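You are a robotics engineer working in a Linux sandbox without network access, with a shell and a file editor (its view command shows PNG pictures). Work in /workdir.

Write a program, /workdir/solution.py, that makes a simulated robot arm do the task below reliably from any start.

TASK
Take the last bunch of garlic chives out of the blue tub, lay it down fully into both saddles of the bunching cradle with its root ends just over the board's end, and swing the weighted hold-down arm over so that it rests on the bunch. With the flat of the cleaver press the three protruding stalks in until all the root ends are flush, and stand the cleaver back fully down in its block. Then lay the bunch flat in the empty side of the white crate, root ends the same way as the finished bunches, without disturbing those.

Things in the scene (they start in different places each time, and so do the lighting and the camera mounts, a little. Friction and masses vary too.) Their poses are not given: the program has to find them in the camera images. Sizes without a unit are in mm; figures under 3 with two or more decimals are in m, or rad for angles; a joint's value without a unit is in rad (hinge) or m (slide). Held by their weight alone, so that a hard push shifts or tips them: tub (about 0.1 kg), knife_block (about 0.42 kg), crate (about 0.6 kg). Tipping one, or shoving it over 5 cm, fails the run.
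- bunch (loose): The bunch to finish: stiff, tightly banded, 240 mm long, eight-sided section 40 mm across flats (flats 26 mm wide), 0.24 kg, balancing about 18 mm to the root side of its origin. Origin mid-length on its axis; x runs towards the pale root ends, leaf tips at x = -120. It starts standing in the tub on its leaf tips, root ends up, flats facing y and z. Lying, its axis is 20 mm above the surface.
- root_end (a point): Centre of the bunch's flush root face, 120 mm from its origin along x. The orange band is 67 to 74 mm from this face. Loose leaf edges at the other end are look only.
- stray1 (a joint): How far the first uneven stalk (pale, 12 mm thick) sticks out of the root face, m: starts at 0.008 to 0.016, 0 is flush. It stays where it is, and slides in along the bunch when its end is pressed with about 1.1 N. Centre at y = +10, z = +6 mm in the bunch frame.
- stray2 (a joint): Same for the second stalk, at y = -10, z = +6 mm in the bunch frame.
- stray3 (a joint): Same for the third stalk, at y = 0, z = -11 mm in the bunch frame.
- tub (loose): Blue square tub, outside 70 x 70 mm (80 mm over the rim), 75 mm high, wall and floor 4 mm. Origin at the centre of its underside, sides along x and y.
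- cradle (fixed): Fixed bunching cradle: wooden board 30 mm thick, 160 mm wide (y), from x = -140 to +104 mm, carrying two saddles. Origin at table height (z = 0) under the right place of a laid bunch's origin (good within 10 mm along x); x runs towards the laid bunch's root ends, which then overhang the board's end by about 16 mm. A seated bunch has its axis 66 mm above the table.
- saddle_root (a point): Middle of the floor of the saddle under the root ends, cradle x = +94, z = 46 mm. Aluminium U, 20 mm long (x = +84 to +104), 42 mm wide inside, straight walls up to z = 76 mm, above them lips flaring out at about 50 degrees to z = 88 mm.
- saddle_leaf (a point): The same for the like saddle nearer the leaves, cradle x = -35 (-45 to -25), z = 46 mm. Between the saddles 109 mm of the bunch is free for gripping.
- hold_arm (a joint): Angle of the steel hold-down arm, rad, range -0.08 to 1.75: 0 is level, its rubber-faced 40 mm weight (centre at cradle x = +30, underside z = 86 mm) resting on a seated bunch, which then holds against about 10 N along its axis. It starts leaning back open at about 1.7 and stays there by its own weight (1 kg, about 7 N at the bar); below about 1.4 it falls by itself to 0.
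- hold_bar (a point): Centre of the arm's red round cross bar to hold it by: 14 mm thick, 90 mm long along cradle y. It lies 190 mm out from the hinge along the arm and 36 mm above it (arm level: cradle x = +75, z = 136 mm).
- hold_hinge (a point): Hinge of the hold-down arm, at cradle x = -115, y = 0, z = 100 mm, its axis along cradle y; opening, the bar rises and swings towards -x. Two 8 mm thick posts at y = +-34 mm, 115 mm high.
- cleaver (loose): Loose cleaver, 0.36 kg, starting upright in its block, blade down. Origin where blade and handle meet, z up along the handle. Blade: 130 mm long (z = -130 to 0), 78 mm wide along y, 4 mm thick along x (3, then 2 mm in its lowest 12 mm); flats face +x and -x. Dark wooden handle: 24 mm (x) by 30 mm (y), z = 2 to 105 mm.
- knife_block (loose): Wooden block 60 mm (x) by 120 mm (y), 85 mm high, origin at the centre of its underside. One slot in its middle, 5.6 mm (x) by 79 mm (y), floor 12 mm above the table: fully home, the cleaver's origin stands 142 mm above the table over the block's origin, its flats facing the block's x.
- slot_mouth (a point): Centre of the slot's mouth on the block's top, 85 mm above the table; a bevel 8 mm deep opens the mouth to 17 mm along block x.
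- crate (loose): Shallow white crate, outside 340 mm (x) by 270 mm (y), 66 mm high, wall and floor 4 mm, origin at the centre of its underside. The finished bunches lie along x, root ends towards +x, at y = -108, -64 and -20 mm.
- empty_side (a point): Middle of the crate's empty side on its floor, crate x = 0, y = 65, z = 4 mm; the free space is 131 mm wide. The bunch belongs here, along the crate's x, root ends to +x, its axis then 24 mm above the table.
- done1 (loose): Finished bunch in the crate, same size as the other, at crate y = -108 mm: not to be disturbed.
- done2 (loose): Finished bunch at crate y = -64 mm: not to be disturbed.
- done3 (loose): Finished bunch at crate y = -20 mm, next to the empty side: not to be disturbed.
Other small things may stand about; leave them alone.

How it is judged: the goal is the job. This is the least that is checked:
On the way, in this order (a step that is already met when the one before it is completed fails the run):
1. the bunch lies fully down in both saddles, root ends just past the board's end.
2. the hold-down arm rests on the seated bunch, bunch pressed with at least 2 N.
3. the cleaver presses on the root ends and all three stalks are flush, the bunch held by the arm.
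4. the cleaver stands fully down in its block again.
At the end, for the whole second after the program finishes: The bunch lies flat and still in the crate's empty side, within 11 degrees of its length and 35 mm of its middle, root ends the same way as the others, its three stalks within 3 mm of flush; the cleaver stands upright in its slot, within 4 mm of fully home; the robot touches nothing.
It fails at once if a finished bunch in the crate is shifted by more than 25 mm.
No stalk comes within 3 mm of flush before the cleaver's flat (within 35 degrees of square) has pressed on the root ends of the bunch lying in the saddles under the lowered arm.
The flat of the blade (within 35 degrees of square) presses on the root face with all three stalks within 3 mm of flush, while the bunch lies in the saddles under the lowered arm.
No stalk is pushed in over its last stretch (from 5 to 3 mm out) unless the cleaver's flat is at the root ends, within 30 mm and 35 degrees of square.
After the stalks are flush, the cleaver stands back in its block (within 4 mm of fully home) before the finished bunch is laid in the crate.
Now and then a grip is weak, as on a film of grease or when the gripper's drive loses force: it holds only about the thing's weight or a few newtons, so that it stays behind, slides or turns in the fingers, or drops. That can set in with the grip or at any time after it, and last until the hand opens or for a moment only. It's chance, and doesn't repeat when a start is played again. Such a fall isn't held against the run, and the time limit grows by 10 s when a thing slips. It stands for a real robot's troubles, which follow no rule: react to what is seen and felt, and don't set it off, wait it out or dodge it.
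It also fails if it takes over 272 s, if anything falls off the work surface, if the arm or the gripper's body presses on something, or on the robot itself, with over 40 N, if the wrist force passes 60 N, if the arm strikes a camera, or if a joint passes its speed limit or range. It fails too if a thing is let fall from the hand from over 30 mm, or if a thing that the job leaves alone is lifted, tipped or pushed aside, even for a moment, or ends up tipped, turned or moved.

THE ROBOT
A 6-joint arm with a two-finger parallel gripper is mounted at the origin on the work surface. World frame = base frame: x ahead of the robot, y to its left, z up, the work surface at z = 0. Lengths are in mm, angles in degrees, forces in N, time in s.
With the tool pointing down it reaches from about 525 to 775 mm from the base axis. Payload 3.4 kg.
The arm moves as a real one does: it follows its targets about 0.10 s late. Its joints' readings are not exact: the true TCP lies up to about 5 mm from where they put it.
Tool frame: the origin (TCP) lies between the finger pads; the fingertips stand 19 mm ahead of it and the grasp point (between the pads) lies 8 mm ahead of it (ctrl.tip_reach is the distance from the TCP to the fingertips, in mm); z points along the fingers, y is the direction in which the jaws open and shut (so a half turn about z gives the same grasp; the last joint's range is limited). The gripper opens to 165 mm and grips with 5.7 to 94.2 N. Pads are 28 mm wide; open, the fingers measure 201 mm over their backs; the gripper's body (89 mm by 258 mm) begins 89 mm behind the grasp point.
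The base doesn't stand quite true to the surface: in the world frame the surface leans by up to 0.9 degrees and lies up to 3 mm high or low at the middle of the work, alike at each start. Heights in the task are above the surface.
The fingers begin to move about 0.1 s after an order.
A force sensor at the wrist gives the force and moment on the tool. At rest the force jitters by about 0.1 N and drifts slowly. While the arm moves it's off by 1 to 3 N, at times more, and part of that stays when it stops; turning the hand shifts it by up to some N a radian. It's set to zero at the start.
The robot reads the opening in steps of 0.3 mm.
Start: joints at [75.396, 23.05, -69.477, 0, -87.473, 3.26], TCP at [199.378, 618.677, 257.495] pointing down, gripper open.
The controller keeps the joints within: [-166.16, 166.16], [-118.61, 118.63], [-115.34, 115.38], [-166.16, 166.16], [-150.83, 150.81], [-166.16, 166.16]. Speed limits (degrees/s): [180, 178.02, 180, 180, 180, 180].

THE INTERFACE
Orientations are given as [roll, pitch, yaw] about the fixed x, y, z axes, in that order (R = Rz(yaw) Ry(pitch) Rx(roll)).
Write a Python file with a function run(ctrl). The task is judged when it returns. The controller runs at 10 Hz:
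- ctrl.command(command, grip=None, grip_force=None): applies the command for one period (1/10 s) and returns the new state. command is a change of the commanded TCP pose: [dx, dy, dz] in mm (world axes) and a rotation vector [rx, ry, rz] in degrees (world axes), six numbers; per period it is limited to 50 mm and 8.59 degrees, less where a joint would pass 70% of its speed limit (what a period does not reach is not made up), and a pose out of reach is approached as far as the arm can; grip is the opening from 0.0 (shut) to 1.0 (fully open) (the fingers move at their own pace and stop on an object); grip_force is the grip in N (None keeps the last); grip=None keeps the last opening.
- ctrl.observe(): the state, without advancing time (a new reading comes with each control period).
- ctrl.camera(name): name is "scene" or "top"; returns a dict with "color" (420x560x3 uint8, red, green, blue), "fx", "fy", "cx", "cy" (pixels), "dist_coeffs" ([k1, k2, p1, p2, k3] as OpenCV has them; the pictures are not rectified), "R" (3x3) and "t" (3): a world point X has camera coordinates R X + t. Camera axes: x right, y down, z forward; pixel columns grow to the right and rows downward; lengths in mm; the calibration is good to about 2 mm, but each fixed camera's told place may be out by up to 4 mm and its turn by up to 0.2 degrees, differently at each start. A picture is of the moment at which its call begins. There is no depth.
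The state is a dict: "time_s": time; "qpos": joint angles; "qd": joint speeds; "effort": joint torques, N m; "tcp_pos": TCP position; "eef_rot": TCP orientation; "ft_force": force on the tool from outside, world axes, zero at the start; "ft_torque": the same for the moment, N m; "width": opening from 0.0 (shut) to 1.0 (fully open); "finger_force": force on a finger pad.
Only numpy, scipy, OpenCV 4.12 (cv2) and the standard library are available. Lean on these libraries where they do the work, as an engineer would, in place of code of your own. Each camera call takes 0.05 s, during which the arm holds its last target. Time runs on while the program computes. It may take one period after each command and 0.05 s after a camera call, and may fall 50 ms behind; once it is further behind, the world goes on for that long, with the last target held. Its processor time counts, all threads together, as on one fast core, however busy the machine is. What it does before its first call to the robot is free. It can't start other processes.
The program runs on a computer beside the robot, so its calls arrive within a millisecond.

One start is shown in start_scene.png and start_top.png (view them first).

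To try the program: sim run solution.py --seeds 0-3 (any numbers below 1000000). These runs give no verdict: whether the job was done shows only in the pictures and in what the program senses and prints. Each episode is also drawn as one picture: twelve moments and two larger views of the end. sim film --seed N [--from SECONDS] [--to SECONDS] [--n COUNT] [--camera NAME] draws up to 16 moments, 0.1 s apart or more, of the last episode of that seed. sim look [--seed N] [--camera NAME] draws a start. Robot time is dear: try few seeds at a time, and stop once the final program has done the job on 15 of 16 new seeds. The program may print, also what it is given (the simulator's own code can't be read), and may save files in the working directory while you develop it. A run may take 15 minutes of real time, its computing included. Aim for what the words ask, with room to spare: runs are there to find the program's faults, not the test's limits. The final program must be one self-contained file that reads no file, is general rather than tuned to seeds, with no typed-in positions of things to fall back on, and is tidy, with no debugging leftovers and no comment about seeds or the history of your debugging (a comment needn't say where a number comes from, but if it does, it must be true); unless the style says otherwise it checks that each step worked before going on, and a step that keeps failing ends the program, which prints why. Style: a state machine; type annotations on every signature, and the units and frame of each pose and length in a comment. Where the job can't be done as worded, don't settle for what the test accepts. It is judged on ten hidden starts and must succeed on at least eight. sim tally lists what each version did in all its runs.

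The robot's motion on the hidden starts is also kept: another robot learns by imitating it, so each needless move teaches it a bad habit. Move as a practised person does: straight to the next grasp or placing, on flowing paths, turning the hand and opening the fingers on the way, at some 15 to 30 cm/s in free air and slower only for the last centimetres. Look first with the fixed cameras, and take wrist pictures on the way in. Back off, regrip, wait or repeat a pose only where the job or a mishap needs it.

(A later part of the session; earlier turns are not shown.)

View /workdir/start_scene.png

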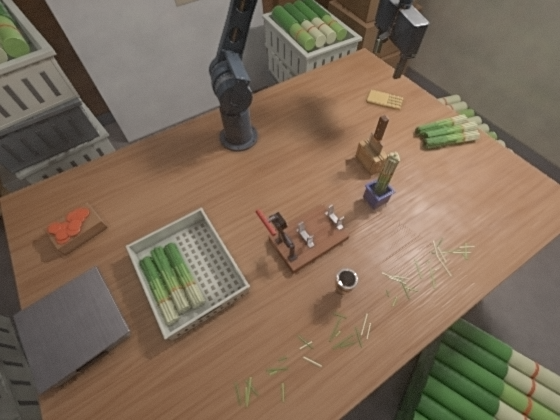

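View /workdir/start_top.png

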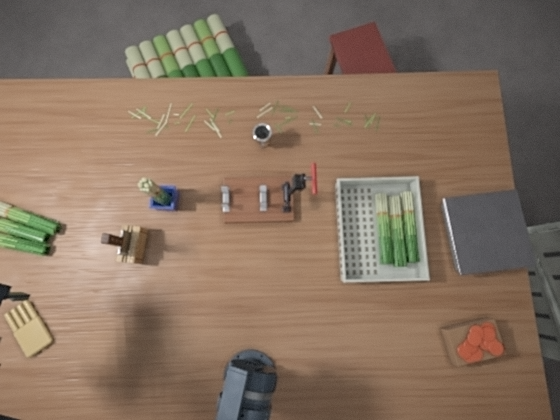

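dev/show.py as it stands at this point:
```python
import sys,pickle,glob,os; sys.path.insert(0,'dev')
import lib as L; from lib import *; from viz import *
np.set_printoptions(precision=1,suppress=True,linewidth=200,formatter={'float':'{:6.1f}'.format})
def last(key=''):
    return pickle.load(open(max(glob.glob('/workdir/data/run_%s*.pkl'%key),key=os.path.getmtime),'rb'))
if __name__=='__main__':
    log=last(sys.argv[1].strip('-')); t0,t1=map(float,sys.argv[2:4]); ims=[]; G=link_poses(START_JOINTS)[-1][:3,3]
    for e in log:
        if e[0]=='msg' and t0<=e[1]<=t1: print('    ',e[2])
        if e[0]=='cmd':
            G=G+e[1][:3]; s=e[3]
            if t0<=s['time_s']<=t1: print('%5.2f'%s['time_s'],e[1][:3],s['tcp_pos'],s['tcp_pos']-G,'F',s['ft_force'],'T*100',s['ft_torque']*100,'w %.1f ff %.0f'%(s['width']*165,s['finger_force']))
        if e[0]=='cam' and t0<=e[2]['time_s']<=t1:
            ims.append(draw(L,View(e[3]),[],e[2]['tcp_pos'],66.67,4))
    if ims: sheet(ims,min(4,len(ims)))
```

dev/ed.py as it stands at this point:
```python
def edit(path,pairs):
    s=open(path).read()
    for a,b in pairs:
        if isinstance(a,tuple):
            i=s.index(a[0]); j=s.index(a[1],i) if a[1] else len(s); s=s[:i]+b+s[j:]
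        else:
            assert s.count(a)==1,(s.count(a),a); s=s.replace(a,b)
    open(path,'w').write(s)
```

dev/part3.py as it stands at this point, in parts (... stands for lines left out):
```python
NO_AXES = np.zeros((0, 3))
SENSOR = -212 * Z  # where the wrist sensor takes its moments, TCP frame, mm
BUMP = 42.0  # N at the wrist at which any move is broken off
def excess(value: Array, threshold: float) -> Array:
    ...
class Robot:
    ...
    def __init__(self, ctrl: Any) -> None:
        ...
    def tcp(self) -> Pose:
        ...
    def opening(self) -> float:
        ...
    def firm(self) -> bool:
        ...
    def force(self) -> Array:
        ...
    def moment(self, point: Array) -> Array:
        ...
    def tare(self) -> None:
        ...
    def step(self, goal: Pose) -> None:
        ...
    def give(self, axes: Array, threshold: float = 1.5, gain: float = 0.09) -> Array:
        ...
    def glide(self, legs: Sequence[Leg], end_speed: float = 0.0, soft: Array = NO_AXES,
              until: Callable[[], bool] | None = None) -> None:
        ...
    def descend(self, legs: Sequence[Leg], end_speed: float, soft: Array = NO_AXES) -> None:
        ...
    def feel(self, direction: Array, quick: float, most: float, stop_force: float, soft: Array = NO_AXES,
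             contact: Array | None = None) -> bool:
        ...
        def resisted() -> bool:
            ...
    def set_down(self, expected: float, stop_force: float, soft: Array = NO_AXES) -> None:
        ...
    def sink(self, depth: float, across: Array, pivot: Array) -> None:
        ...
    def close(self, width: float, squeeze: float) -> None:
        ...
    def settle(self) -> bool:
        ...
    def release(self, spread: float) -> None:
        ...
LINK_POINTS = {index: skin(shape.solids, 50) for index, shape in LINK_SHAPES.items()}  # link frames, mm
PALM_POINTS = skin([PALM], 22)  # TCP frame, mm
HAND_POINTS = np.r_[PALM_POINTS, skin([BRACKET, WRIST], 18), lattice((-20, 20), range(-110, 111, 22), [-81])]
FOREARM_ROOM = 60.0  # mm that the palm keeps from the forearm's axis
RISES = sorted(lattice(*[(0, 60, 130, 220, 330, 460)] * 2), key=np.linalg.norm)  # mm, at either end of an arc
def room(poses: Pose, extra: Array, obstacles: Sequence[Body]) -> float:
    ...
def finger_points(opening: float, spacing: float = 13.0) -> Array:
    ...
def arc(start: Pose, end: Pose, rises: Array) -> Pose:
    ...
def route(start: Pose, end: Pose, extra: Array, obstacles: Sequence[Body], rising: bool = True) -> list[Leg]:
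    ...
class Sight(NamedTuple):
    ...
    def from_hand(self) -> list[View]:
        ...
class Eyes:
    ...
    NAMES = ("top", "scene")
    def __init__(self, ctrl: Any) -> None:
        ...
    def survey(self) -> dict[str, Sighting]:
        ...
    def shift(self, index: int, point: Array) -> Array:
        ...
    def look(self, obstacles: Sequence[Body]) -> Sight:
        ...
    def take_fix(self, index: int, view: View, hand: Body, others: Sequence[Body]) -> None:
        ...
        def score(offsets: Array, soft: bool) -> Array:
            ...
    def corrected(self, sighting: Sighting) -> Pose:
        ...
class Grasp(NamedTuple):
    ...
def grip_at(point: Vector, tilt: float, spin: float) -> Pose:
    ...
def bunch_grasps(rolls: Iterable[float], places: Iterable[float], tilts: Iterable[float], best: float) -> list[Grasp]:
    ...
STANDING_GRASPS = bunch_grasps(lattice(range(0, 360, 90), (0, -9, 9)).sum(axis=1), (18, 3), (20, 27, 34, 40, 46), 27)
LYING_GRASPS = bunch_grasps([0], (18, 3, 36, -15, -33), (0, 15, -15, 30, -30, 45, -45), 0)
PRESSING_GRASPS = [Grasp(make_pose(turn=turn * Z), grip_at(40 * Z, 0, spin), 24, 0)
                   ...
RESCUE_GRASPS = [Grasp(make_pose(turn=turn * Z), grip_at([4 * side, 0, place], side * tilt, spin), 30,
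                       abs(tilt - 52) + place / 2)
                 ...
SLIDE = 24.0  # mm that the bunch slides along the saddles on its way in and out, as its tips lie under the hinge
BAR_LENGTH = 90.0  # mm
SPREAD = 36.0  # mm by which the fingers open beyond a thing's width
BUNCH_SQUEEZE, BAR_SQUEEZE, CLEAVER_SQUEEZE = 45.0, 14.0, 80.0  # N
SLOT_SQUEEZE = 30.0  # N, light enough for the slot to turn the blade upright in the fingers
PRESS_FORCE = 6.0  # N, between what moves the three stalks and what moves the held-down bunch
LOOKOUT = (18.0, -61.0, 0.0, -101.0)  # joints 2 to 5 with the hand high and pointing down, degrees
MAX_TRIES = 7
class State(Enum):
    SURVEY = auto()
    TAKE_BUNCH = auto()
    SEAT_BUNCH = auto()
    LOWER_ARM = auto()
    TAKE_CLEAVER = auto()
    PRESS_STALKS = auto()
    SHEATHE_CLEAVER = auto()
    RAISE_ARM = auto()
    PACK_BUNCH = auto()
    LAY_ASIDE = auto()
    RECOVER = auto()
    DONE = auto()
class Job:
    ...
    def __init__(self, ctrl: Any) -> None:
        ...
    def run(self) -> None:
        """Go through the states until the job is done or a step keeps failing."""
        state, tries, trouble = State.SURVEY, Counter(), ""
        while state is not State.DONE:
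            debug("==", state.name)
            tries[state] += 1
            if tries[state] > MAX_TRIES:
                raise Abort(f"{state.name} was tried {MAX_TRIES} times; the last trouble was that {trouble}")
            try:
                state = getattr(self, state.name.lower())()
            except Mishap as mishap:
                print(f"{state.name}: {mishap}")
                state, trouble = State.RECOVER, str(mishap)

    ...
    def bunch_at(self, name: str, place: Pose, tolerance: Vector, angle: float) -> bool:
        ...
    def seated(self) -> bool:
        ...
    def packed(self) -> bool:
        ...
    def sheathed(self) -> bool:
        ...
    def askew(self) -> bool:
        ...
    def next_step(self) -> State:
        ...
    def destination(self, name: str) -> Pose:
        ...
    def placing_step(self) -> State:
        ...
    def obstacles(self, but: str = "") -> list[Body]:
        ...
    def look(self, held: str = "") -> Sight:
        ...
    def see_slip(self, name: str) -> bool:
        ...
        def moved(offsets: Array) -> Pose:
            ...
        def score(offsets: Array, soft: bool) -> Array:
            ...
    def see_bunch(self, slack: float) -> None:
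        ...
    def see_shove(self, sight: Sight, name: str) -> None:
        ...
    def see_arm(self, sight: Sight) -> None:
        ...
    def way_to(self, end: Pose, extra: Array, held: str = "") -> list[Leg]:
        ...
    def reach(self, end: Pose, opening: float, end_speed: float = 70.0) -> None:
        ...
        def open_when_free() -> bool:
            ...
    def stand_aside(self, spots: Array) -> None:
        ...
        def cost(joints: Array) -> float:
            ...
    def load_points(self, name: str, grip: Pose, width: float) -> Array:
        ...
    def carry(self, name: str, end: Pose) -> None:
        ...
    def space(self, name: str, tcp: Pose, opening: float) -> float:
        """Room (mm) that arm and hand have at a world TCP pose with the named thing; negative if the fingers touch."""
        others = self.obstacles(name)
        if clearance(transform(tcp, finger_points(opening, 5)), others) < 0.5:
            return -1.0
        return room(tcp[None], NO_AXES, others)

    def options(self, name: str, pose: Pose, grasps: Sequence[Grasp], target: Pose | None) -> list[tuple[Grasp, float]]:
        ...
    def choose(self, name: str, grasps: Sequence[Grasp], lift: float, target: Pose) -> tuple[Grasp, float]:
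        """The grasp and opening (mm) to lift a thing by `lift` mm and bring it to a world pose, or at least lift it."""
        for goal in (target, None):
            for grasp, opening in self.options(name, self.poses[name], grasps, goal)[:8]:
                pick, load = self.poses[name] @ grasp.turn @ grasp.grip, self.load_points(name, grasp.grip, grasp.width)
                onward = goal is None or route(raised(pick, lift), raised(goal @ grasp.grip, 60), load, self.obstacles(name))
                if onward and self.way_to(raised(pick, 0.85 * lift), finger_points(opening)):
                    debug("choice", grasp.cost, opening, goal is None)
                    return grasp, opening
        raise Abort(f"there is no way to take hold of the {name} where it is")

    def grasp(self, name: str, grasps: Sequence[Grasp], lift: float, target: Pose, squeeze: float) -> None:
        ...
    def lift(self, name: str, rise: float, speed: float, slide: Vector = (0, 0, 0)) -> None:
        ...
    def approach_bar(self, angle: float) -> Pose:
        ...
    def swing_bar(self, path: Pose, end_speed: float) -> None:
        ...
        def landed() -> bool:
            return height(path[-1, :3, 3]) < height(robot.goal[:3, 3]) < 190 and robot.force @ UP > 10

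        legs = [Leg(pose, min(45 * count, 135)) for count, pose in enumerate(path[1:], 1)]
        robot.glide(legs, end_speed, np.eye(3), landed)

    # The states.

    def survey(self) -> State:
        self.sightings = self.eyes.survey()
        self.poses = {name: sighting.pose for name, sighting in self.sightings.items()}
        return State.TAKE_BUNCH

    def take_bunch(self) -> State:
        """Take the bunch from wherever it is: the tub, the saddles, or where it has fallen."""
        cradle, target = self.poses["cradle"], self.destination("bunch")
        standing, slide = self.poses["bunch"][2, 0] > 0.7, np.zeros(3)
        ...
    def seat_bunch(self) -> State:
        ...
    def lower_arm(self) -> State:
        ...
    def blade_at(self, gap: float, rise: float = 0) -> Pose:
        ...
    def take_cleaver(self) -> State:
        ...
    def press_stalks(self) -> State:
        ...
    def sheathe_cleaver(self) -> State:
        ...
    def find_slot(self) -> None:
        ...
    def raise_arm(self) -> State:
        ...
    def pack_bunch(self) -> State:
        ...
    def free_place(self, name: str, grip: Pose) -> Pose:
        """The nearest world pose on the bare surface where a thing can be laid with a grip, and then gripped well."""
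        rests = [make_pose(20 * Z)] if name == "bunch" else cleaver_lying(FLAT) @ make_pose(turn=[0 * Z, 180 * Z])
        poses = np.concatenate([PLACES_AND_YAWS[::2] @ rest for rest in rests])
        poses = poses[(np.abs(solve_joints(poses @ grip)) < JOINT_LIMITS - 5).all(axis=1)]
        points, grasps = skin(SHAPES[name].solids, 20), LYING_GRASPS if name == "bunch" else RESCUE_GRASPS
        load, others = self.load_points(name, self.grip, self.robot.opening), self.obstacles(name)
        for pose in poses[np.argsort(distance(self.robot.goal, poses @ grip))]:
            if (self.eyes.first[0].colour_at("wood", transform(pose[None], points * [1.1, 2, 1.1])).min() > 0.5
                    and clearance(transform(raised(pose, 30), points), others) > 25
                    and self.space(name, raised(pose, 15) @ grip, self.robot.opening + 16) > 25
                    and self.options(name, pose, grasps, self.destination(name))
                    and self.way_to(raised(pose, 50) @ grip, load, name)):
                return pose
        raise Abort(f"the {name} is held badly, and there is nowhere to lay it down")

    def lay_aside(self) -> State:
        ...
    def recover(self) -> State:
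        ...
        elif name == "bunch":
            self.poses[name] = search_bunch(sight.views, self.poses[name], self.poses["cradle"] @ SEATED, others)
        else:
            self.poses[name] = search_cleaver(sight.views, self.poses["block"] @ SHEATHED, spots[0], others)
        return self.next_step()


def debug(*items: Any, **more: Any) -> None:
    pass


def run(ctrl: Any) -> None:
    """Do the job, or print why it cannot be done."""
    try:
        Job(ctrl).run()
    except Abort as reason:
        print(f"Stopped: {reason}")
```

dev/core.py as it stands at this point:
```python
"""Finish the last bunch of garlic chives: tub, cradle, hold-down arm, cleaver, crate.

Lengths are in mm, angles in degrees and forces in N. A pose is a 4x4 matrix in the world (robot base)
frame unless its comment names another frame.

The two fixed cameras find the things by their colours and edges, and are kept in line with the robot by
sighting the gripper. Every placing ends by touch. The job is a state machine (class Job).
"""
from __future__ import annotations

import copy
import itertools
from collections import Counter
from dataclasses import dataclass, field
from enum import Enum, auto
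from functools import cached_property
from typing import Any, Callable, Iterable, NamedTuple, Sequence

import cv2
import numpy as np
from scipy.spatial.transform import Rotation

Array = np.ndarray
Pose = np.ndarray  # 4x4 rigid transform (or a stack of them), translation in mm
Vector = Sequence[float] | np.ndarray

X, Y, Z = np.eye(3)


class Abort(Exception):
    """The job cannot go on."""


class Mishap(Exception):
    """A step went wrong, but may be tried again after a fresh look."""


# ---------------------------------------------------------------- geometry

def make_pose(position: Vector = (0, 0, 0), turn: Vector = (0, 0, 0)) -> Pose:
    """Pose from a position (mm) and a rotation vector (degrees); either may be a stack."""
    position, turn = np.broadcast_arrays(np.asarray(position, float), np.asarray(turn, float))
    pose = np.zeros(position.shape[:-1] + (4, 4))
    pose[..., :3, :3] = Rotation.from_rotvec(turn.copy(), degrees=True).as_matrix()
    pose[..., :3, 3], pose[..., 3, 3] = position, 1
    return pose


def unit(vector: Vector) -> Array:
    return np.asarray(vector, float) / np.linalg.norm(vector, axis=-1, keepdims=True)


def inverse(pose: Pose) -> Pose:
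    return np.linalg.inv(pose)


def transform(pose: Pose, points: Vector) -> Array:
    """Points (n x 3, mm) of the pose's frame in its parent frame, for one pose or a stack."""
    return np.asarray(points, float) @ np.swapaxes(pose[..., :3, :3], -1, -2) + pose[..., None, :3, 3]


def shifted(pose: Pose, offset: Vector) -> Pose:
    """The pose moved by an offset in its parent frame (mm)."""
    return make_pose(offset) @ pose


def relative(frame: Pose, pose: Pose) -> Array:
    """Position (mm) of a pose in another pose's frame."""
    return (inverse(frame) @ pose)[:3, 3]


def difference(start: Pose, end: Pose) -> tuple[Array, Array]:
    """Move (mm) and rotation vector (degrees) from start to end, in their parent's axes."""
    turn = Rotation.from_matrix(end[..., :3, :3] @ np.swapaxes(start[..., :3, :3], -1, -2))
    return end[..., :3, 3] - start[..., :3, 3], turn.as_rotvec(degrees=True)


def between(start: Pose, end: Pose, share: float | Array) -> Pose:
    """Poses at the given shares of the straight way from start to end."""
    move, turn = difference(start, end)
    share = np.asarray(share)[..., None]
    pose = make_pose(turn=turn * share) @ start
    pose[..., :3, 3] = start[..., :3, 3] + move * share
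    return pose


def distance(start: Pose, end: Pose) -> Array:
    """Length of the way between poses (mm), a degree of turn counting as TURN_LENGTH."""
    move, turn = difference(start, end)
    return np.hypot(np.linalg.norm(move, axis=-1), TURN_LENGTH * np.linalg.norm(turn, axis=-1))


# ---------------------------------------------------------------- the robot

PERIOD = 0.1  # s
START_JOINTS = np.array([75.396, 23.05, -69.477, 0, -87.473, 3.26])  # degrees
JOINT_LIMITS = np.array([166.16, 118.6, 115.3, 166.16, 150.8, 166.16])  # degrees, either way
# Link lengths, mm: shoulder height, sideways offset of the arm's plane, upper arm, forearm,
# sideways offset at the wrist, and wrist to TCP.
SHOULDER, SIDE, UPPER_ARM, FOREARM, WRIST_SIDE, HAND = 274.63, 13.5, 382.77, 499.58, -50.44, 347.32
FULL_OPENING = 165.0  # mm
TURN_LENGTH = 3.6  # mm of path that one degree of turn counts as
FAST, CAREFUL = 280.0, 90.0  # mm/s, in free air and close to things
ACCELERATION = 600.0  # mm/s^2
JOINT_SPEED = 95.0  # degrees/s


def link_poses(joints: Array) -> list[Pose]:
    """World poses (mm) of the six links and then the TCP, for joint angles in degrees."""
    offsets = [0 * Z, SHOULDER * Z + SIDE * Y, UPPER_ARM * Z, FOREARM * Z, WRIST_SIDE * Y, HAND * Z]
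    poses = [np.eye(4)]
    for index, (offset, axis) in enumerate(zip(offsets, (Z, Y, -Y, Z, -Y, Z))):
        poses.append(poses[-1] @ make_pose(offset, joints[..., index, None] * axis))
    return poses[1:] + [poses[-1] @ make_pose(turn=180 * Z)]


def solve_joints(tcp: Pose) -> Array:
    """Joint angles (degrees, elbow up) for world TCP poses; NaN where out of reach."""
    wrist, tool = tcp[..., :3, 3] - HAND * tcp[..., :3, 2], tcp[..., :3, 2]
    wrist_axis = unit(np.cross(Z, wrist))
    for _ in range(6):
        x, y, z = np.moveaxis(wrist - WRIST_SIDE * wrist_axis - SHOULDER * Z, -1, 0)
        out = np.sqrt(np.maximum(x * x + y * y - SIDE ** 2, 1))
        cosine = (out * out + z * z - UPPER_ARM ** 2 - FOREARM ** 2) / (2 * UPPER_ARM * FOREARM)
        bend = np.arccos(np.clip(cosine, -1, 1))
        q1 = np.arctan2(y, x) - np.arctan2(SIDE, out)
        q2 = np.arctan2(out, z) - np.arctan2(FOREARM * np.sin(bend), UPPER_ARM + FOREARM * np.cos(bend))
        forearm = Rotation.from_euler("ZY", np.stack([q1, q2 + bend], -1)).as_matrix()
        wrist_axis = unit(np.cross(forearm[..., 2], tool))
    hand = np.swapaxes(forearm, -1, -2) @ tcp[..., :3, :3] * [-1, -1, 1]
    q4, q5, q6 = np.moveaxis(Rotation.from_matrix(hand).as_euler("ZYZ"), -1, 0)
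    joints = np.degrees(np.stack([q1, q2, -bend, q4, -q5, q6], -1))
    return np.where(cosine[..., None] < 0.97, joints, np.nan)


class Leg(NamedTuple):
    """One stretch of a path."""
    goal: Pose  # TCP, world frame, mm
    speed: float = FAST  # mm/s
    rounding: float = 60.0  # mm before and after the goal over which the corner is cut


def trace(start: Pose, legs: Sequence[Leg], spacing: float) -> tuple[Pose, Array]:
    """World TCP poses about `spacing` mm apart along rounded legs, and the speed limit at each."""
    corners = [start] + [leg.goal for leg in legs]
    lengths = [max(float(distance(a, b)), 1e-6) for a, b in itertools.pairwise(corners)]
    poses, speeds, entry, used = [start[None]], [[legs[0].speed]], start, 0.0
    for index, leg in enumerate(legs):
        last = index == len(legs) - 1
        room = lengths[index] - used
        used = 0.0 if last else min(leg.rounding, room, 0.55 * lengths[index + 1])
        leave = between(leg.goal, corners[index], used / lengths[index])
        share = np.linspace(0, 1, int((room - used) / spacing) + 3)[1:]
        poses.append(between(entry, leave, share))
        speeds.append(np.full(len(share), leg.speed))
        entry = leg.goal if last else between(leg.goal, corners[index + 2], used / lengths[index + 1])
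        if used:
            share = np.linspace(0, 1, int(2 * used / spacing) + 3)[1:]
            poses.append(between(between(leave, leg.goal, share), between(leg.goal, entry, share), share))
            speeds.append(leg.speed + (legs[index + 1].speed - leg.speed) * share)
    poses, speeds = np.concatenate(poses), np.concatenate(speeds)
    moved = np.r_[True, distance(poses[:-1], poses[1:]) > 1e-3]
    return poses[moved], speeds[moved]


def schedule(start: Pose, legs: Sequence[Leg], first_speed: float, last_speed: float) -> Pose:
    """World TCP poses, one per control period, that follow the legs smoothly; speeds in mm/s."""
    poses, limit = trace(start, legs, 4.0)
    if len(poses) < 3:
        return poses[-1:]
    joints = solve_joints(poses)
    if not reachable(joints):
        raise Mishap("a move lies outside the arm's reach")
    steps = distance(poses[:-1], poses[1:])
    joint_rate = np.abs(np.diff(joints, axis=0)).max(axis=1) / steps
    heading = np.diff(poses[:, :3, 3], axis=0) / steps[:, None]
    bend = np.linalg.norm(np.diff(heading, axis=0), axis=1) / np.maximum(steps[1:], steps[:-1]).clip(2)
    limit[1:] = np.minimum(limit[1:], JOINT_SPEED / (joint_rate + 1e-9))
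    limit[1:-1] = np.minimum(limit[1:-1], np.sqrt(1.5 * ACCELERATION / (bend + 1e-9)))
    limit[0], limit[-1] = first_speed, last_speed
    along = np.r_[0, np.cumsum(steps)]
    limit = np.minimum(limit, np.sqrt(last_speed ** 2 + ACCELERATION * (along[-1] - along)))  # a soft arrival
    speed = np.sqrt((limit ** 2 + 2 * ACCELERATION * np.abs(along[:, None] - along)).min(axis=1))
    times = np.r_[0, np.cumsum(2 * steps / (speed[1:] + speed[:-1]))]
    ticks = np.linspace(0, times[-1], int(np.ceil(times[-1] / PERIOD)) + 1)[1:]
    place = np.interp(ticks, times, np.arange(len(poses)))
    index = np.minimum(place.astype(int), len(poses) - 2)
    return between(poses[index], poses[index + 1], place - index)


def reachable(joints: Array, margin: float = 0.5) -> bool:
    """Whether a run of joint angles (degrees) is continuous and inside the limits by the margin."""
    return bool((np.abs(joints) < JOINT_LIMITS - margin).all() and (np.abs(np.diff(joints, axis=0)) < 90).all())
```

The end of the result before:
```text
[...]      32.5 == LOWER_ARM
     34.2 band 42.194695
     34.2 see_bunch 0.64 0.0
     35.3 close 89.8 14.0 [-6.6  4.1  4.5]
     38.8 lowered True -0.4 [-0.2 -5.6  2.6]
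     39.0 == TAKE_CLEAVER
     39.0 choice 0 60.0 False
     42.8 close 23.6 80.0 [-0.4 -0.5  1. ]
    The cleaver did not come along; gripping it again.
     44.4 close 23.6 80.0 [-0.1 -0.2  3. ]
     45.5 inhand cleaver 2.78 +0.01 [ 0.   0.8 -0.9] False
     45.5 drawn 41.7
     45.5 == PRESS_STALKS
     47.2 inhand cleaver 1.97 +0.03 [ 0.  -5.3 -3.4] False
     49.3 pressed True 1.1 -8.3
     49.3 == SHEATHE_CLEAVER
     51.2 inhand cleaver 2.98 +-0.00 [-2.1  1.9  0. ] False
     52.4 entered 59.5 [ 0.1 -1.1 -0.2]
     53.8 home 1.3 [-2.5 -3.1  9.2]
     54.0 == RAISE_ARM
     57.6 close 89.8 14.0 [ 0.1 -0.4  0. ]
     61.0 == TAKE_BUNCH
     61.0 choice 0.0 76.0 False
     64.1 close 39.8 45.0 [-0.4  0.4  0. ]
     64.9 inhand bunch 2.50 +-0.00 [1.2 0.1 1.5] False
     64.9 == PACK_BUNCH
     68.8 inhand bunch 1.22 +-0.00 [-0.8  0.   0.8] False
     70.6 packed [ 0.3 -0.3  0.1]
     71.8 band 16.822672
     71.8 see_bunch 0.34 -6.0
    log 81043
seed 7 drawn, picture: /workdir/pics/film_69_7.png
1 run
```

```bash
cd /workdir && python3 dev/show.py 81043 42.2 45.6
```

View /workdir/pics/film_69_7.png

```text
42.24 [   0.1   -0.1   -6.0] [ 451.6  339.1  200.8] [  -1.1    0.8    5.5] F [  -0.9   -4.0    0.2] T*100 [  -8.9    2.2   -3.9] w 60.1 ff 0
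42.34 [   0.0   -0.0   -2.9] [ 451.7  339.2  195.2] [  -1.0    0.9    2.7] F [  -1.0   -3.7   -0.2] T*100 [  -9.7    1.9   -4.0] w 60.1 ff 0
42.44 [   0.0   -0.0   -2.1] [ 451.8  339.2  192.2] [  -0.9    0.9    1.9] F [  -1.0   -3.4   -0.0] T*100 [  -8.8    2.5   -2.5] w 60.1 ff 0
42.54 [   0.0    0.0    0.0] [ 452.0  339.3  190.6] [  -0.7    1.0    0.3] F [  -0.8   -3.7   -0.2] T*100 [  -9.2    2.2   -3.3] w 60.1 ff 0
42.64 [   0.0    0.0    0.0] [ 452.0  339.3  190.4] [  -0.7    1.0    0.0] F [  -0.8   -3.5    0.1] T*100 [  -8.0    2.3   -3.7] w 43.7 ff 0
42.74 [   0.0    0.0    0.0] [ 452.1  339.2  190.4] [  -0.6    0.9    0.1] F [  -0.7   -5.4    1.4] T*100 [ -43.1   16.0   -2.3] w 23.6 ff 80
42.84 [   0.1    0.8   -0.0] [ 452.1  339.2  190.4] [  -0.7    0.1    0.1] F [  -1.4   -3.9    1.0] T*100 [ -17.5   13.8   -3.7] w 23.6 ff 80
     close 23.6 80.0 [-0.4 -0.5  1. ]
42.94 [  -0.0    0.0    3.1] [ 452.1  339.2  190.4] [  -0.7    0.1   -3.0] F [  -1.4   -4.3    0.7] T*100 [ -33.4   12.5   -6.1] w 23.6 ff 60
43.04 [  -0.1    0.0    6.1] [ 452.1  339.3  190.4] [  -0.6    0.1   -9.0] F [  -0.7   -3.7   -2.9] T*100 [ -20.7    2.4   -3.4] w 23.9 ff 23
43.14 [   0.0    0.0    0.0] [ 451.6  338.9  193.3] [  -1.1   -0.3   -6.1] F [  -0.4   -3.6   -1.6] T*100 [   4.3    2.4   -3.5] w 23.9 ff 23
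43.24 [   0.0    0.0    0.0] [ 452.0  339.1  195.5] [  -0.7    0.0   -4.0] F [  -0.6   -3.5   -1.9] T*100 [ -13.8    4.6   -3.4] w 23.9 ff 23
43.34 [   0.0    0.0    0.0] [ 452.1  339.1  196.1] [  -0.6   -0.0   -3.3] F [  -1.3   -3.6   -3.7] T*100 [  -7.2    6.9   -3.6] w 23.6 ff 80
43.44 [   0.0   -0.0   -3.0] [ 452.4  338.6  196.2] [  -0.3   -0.5   -0.2] F [  -1.5   -3.7   -3.7] T*100 [  -3.7   23.8   -3.1] w 23.6 ff 80
43.54 [   0.0   -0.0   -3.0] [ 452.5  338.5  196.3] [  -0.3   -0.6    2.8] F [  -1.7   -3.1   -3.7] T*100 [   7.3   33.2   -3.5] w 23.6 ff 80
43.64 [   0.0   -0.0   -1.6] [ 452.7  338.7  196.2] [  -0.1   -0.4    4.4] F [  -2.4   -4.1   -4.3] T*100 [ -16.1   57.1   -3.0] w 23.6 ff 80
43.74 [   0.0   -0.0   -1.0] [ 453.5  339.4  195.9] [   0.7    0.3    5.0] F [  -5.4   -4.9   14.4] T*100 [ -81.7  144.9   -5.0] w 23.6 ff 80
43.84 [   0.0    0.0    0.0] [ 453.6  339.5  195.9] [   0.8    0.4    5.0] F [  -6.6   -5.7   17.0] T*100 [-102.1  179.5   -7.4] w 23.6 ff 80
43.94 [   0.0    0.0    0.0] [ 453.6  339.5  195.9] [   0.8    0.4    5.0] F [  -6.9   -5.7   17.0] T*100 [-105.1  184.2   -8.4] w 23.6 ff 80
44.04 [   0.0    0.0    0.0] [ 454.4  340.2  194.6] [   1.6    1.1    3.7] F [  -1.0   -3.5   -0.2] T*100 [  -7.8    2.7   -3.4] w 36.0 ff 0
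44.14 [   0.0   -0.0   -0.6] [ 453.7  339.6  193.3] [   0.9    0.5    3.0] F [  -0.9   -3.8   -0.1] T*100 [  -9.6    3.5   -3.9] w 39.3 ff 0
44.24 [   0.0    0.0    0.0] [ 453.4  339.3  192.2] [   0.6    0.2    1.9] F [  -0.8   -3.6   -0.4] T*100 [  -8.8    3.0   -3.7] w 39.5 ff 0
44.34 [   0.0    0.0    0.0] [ 453.2  339.1  191.7] [   0.4   -0.0    1.4] F [  -0.4   -5.6    2.2] T*100 [-101.0   -0.3   -8.2] w 23.6 ff 41
44.44 [   0.0    0.0    0.0] [ 453.2  339.1  191.7] [   0.4   -0.0    1.3] F [  -1.0   -4.1    2.9] T*100 [ -27.2    6.7   -3.6] w 23.6 ff 80
     close 23.6 80.0 [-0.1 -0.2  3. ]
44.54 [  -0.0    0.0    3.1] [ 453.2  339.1  191.7] [   0.4   -0.0   -1.7] F [  -0.8   -4.0    2.8] T*100 [ -27.9    6.3   -3.3] w 23.6 ff 80
44.64 [  -0.1    0.0    6.1] [ 453.2  339.1  191.7] [   0.5   -0.0   -7.7] F [  -0.9   -4.1    2.8] T*100 [ -28.1    5.9   -3.8] w 23.6 ff 80
44.74 [  -0.1    0.0    7.0] [ 451.8  337.9  193.3] [  -0.9   -1.3  -13.1] F [  -0.1   -3.5   -4.8] T*100 [  -2.8  -20.4   -3.0] w 23.6 ff 80
44.84 [  -0.1    0.0    7.0] [ 451.4  337.5  199.7] [  -1.2   -1.7  -13.7] F [  -0.6   -3.1   -4.6] T*100 [  -7.3   -5.4   -3.0] w 23.6 ff 80
44.94 [  -0.1    0.0    7.0] [ 452.0  338.0  209.1] [  -0.6   -1.2  -11.3] F [  -2.5   -3.4   -4.1] T*100 [  -1.1   32.0   -4.4] w 23.6 ff 80
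45.04 [  -0.1    0.0    7.0] [ 452.3  338.3  218.3] [  -0.1   -0.9   -9.1] F [  -2.5   -3.4   -4.4] T*100 [ -21.9   34.6   -3.2] w 23.6 ff 80
45.14 [  -0.1    0.0    7.0] [ 452.5  338.5  226.5] [   0.2   -0.8   -7.8] F [  -1.8   -4.3   -3.8] T*100 [ -24.4   36.5   -3.2] w 23.6 ff 80
45.24 [  -0.1    0.0    7.0] [ 452.7  338.6  234.2] [   0.4   -0.7   -7.2] F [  -1.6   -3.7   -3.5] T*100 [ -22.7   38.8   -3.8] w 23.6 ff 80
45.34 [  -0.1    0.0    7.0] [ 452.7  338.6  241.5] [   0.5   -0.7   -6.8] F [  -1.9   -3.2   -4.2] T*100 [ -17.2   41.4   -3.8] w 23.6 ff 80
45.44 [  -0.1    0.0    7.0] [ 452.8  338.7  248.7] [   0.6   -0.7   -6.7] F [  -2.0   -4.4   -3.5] T*100 [  -2.7   43.3   -4.4] w 23.6 ff 80
45.54 [  -0.1    0.0    7.0] [ 452.8  338.7  255.8] [   0.7   -0.7   -6.6] F [  -2.1   -3.9   -4.3] T*100 [  -1.6   44.4   -3.6] w 23.6 ff 80
     fix top [451.5 339.1 375.8] [0.9 0.1] 3.3 42
     fix scene [451.5 339.1 379.2] [ 0.6 -0.3] 3.7 96
       corrected [3.6 2.2 0. ] [-1.2  1.8 -0. ]
       corrected [1.  2.1 0. ] [-0.7  3.4 -0. ]
     inhand cleaver 2.78 +0.01 [ 0.   0.8 -0.9] False
     drawn 41.7
     == PRESS_STALKS
```

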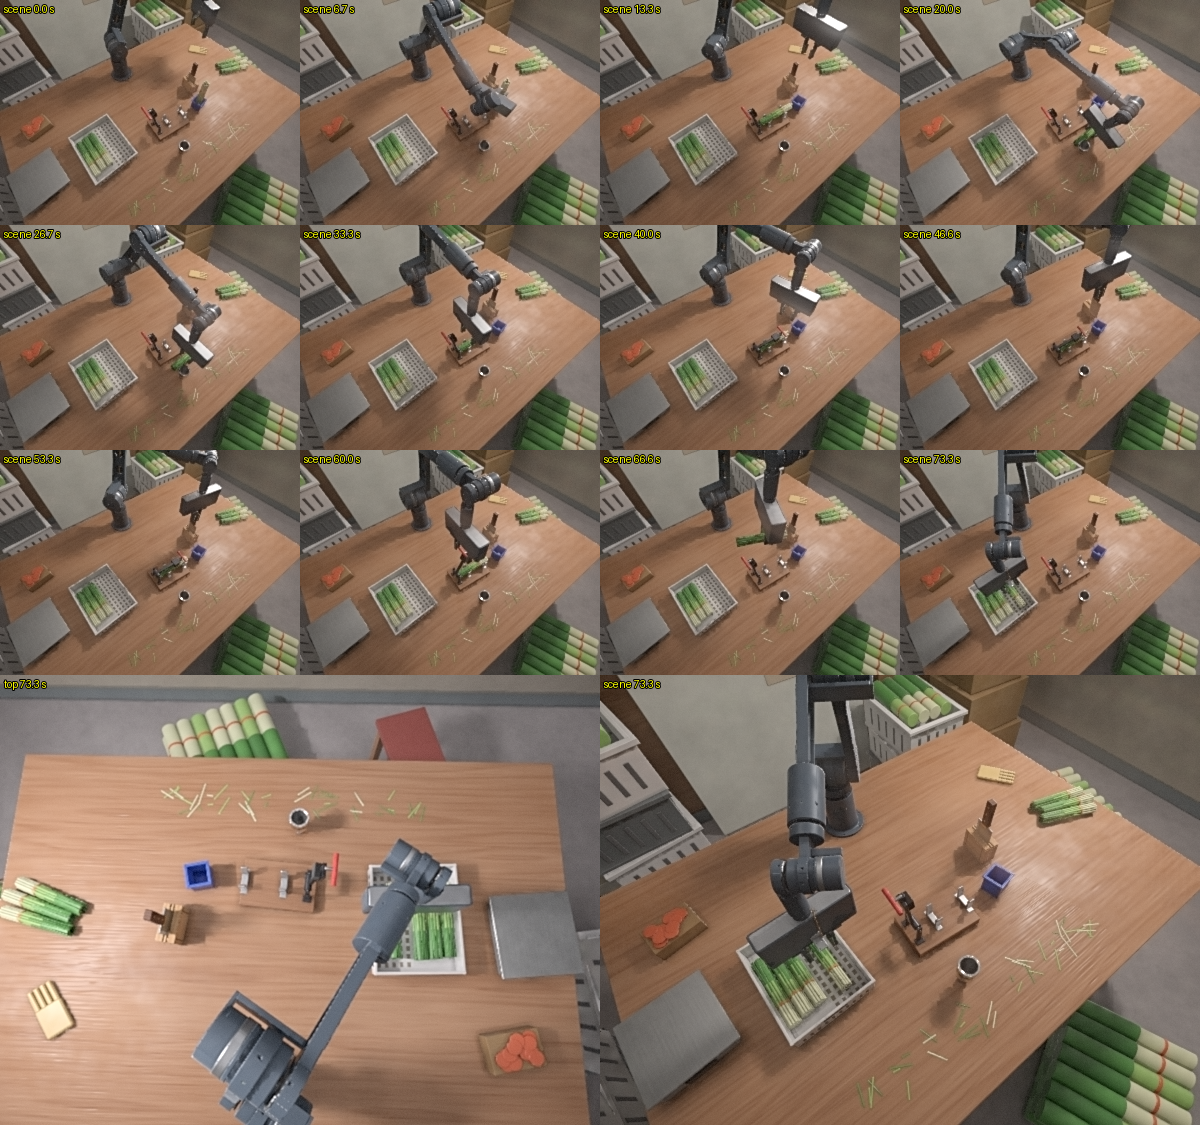

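```bash
cd /workdir && cat > dev/build.py <<'E'
import re
s=''.join(open(f'/workdir/dev/{n}.py').read() for n in ('core','part2','part3'))
s=s.replace('def debug(*items: Any, **more: Any) -> None:\n    pass\n\n\n','')
s=''.join(l for l in s.splitlines(True) if not l.lstrip().startswith('debug('))
assert 'debug' not in s
open('/workdir/solution.py','w').write(s)
for i,l in enumerate(s.splitlines(),1):
    if len(l)>120: print(i,len(l),l)
import ast,collections
t=ast.parse(s)
words=collections.Counter(re.findall(r'\w+',s))
for n in ast.walk(t):
    names=[]
    if isinstance(n,(ast.FunctionDef,ast.ClassDef)): names=[n.name]
    if isinstance(n,ast.Name) and isinstance(n.ctx,ast.Store): names=[n.id]
    if isinstance(n,ast.Attribute) and isinstance(n.ctx,ast.Store): names=[n.attr]
    if isinstance(n,ast.alias): names=[n.name.split('.')[-1]]
    for x in names:
        if words[x]<2: print('once',x)
    if isinstance(n,ast.FunctionDef):
        if n.returns is None or any(a.annotation is None and a.arg!='self' for a in n.args.args): print('untyped',n.name)
        st={m.id for m in ast.walk(n) if isinstance(m,ast.Name) and isinstance(m.ctx,ast.Store)}|{a.arg for a in n.args.args}
        ld={m.id for m in ast.walk(n) if isinstance(m,ast.Name) and isinstance(m.ctx,ast.Load)}
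        if st-ld-{'_','self'}: print('unused in',n.name,st-ld-{'_','self'})
print(len(s.splitlines()),'lines')
E
python3 dev/build.py
```

```text
552 128     points = centre + np.asarray(stations)[:, None, None] * axis + np.sin(around) * side + np.cos(around) * np.cross(side, axis)
563 121         lengths = [np.linalg.norm(np.cross(poses[:, :3, 0], unit(view.eye - poses[:, :3, 3])), axis=1) for view in views]
1300 121             return abs(joints[0] - here[0]) + 5 * sum(hidden(points, view.eye, bodies).sum() for view in self.eyes.first)
1348 121             spread, fingers = (SPREAD, min(shut, wide)) if wide > min(narrow, 6) - 1 else (SPREAD / 2, min(shut, narrow))
1359 125                 onward = goal is None or route(raised(pick, lift), raised(goal @ grasp.grip, 60), load, self.obstacles(name))
1506 121         # The loose block follows the blade, so the slot is where the blade leaves it, on the side away from any rubbing.
once annotations
once numpy
unused in score {'soft'}
unused in score {'soft'}
once take_bunch
once seat_bunch
once lower_arm
once take_cleaver
once press_stalks
once sheathe_cleaver
once raise_arm
once pack_bunch
once lay_aside
once recover
1653 lines
```

```bash
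cd /workdir && python3 - <<'E'
import sys; sys.path.insert(0,'dev')
from ed import edit
edit('dev/core.py',[("""sighting the gripper. Every placing ends by touch. The job is a state machine (class Job).
""","""sighting the gripper. Every placing ends by touch. The job is a state machine (class Job):

    SURVEY > TAKE_BUNCH > SEAT_BUNCH > LOWER_ARM > TAKE_CLEAVER > PRESS_STALKS > SHEATHE_CLEAVER
           > RAISE_ARM > TAKE_BUNCH > PACK_BUNCH > DONE

A step that fails its check leads to RECOVER, which looks afresh and picks the step to go on with; a thing
that is held badly is first put down by LAY_ASIDE. A step that keeps failing ends the program.
""")])
edit('dev/part2.py',[("""    points = centre + np.asarray(stations)[:, None, None] * axis + np.sin(around) * side + np.cos(around) * np.cross(side, axis)
""","""    ring = np.sin(around) * side + np.cos(around) * np.cross(side, axis)
    points = centre + np.asarray(stations)[:, None, None] * axis + ring
"""),
("""        lengths = [np.linalg.norm(np.cross(poses[:, :3, 0], unit(view.eye - poses[:, :3, 3])), axis=1) for view in views]
""","""        lengths = np.linalg.norm([np.cross(poses[:, :3, 0], unit(view.eye - poses[:, :3, 3])) for view in views], 2, -1)
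""")])
edit('dev/part3.py',[("""            return abs(joints[0] - here[0]) + 5 * sum(hidden(points, view.eye, bodies).sum() for view in self.eyes.first)
""","""            covered = sum(hidden(points, view.eye, bodies).sum() for view in self.eyes.first)
            return abs(joints[0] - here[0]) + 5 * covered
"""),
("""            spread, fingers = (SPREAD, min(shut, wide)) if wide > min(narrow, 6) - 1 else (SPREAD / 2, min(shut, narrow))
""","""            spread = SPREAD if wide > min(narrow, 6) - 1 else SPREAD / 2
            fingers = min(shut, wide if spread == SPREAD else narrow)
"""),
("""        for goal in (target, None):
""","""        others = self.obstacles(name)
        for goal in (target, None):
"""),
("""                pick, load = self.poses[name] @ grasp.turn @ grasp.grip, self.load_points(name, grasp.grip, grasp.width)
                onward = goal is None or route(raised(pick, lift), raised(goal @ grasp.grip, 60), load, self.obstacles(name))
""","""                pick, load = self.poses[name] @ grasp.turn @ grasp.grip, self.load_points(name, grasp.grip, grasp.width)
                onward = goal is None or route(raised(pick, lift), raised(goal @ grasp.grip, 60), load, others)
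"""),
("""        # The loose block follows the blade, so the slot is where the blade leaves it, on the side away from any rubbing.
""","""        # The loose block follows the blade, so the slot is where the blade leaves it, away from any side that rubs.
"""),
("""        load, others = self.load_points(name, self.grip, self.robot.opening), self.obstacles(name)
""","""        load, others = self.load_points(name, self.grip, self.robot.opening), self.obstacles(name)
        needed = np.r_[1.1 * points, points + 40 * Y, points - 40 * Y]  # with room for the fingers at its sides
"""),
("""transform(pose[None], points * [1.1, 2, 1.1])).min()""","""transform(pose[None], needed)).min()"""),
("""        Job(ctrl).run()
    except Abort as reason:
        print(f"Stopped: {reason}")
""","""        Job(ctrl).run()
        print("Done.")
    except Abort as reason:
        print(f"Stopped: {reason}")
"""),
("""    def survey(self) -> State:
        self.sightings = self.eyes.survey()
""","""    def survey(self) -> State:
        \"\"\"Find all the things with the fixed cameras before the arm moves.\"\"\"
        self.sightings = self.eyes.survey()
"""),
("""# Scene""","") if False else ("""            try:
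                state = getattr(self, state.name.lower())()
""","""            try:
                state = steps[state]()
"""),
("""        state, tries, trouble = State.SURVEY, Counter(), ""
""","""        steps = {State.SURVEY: self.survey, State.TAKE_BUNCH: self.take_bunch, State.SEAT_BUNCH: self.seat_bunch,
                 State.LOWER_ARM: self.lower_arm, State.TAKE_CLEAVER: self.take_cleaver,
                 State.PRESS_STALKS: self.press_stalks, State.SHEATHE_CLEAVER: self.sheathe_cleaver,
                 State.RAISE_ARM: self.raise_arm, State.PACK_BUNCH: self.pack_bunch,
                 State.LAY_ASIDE: self.lay_aside, State.RECOVER: self.recover}
        state, tries, trouble = State.SURVEY, Counter(), ""
"""),
])
E
python3 dev/build.py && python3 -c "import solution" && sim run solution.py --seeds 100-103
```

```text
once annotations
once numpy
unused in score {'soft'}
unused in score {'soft'}
1671 lines
seed 100: ran (52.92 s, 1.52 s of it while the program computed)
  peaks (forces smoothed over 0.04 s; joint_speed as a share of its limit): {'wrist_N': 22.74, 'joint_speed': 0.3}
  printed:
    Done.
seed 101: ran (53.53 s, 1.43 s of it while the program computed)
  peaks (forces smoothed over 0.04 s; joint_speed as a share of its limit): {'wrist_N': 24.71, 'joint_speed': 0.31}
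  printed:
    Done.
seed 102: ran (55.66 s, 1.46 s of it while the program computed)
  peaks (forces smoothed over 0.04 s; joint_speed as a share of its limit): {'wrist_N': 23.21, 'joint_speed': 0.3}
  printed:
    The bunch did not come along; gripping it again.
    The bunch did not come along; gripping it again.
    Done.
seed 103: ran (59.83 s, 1.73 s of it while the program computed)
  peaks (forces smoothed over 0.04 s; joint_speed as a share of its limit): {'wrist_N': 19.48, 'joint_speed': 0.31}
  printed:
    SEAT_BUNCH: the bunch does not lie in the saddles as it should
    The cleaver did not come along; gripping it again.
    The bunch did not come along; gripping it again.
    Done.
seed 100 drawn, picture: /workdir/pics/film_73_100.png
seed 101 drawn, picture: /workdir/pics/film_73_101.png
seed 102 drawn, picture: /workdir/pics/film_73_102.png
seed 103 drawn, picture: /workdir/pics/film_73_103.png
4 run
```

View /workdir/pics/film_73_102.png

View /workdir/pics/film_73_103.png

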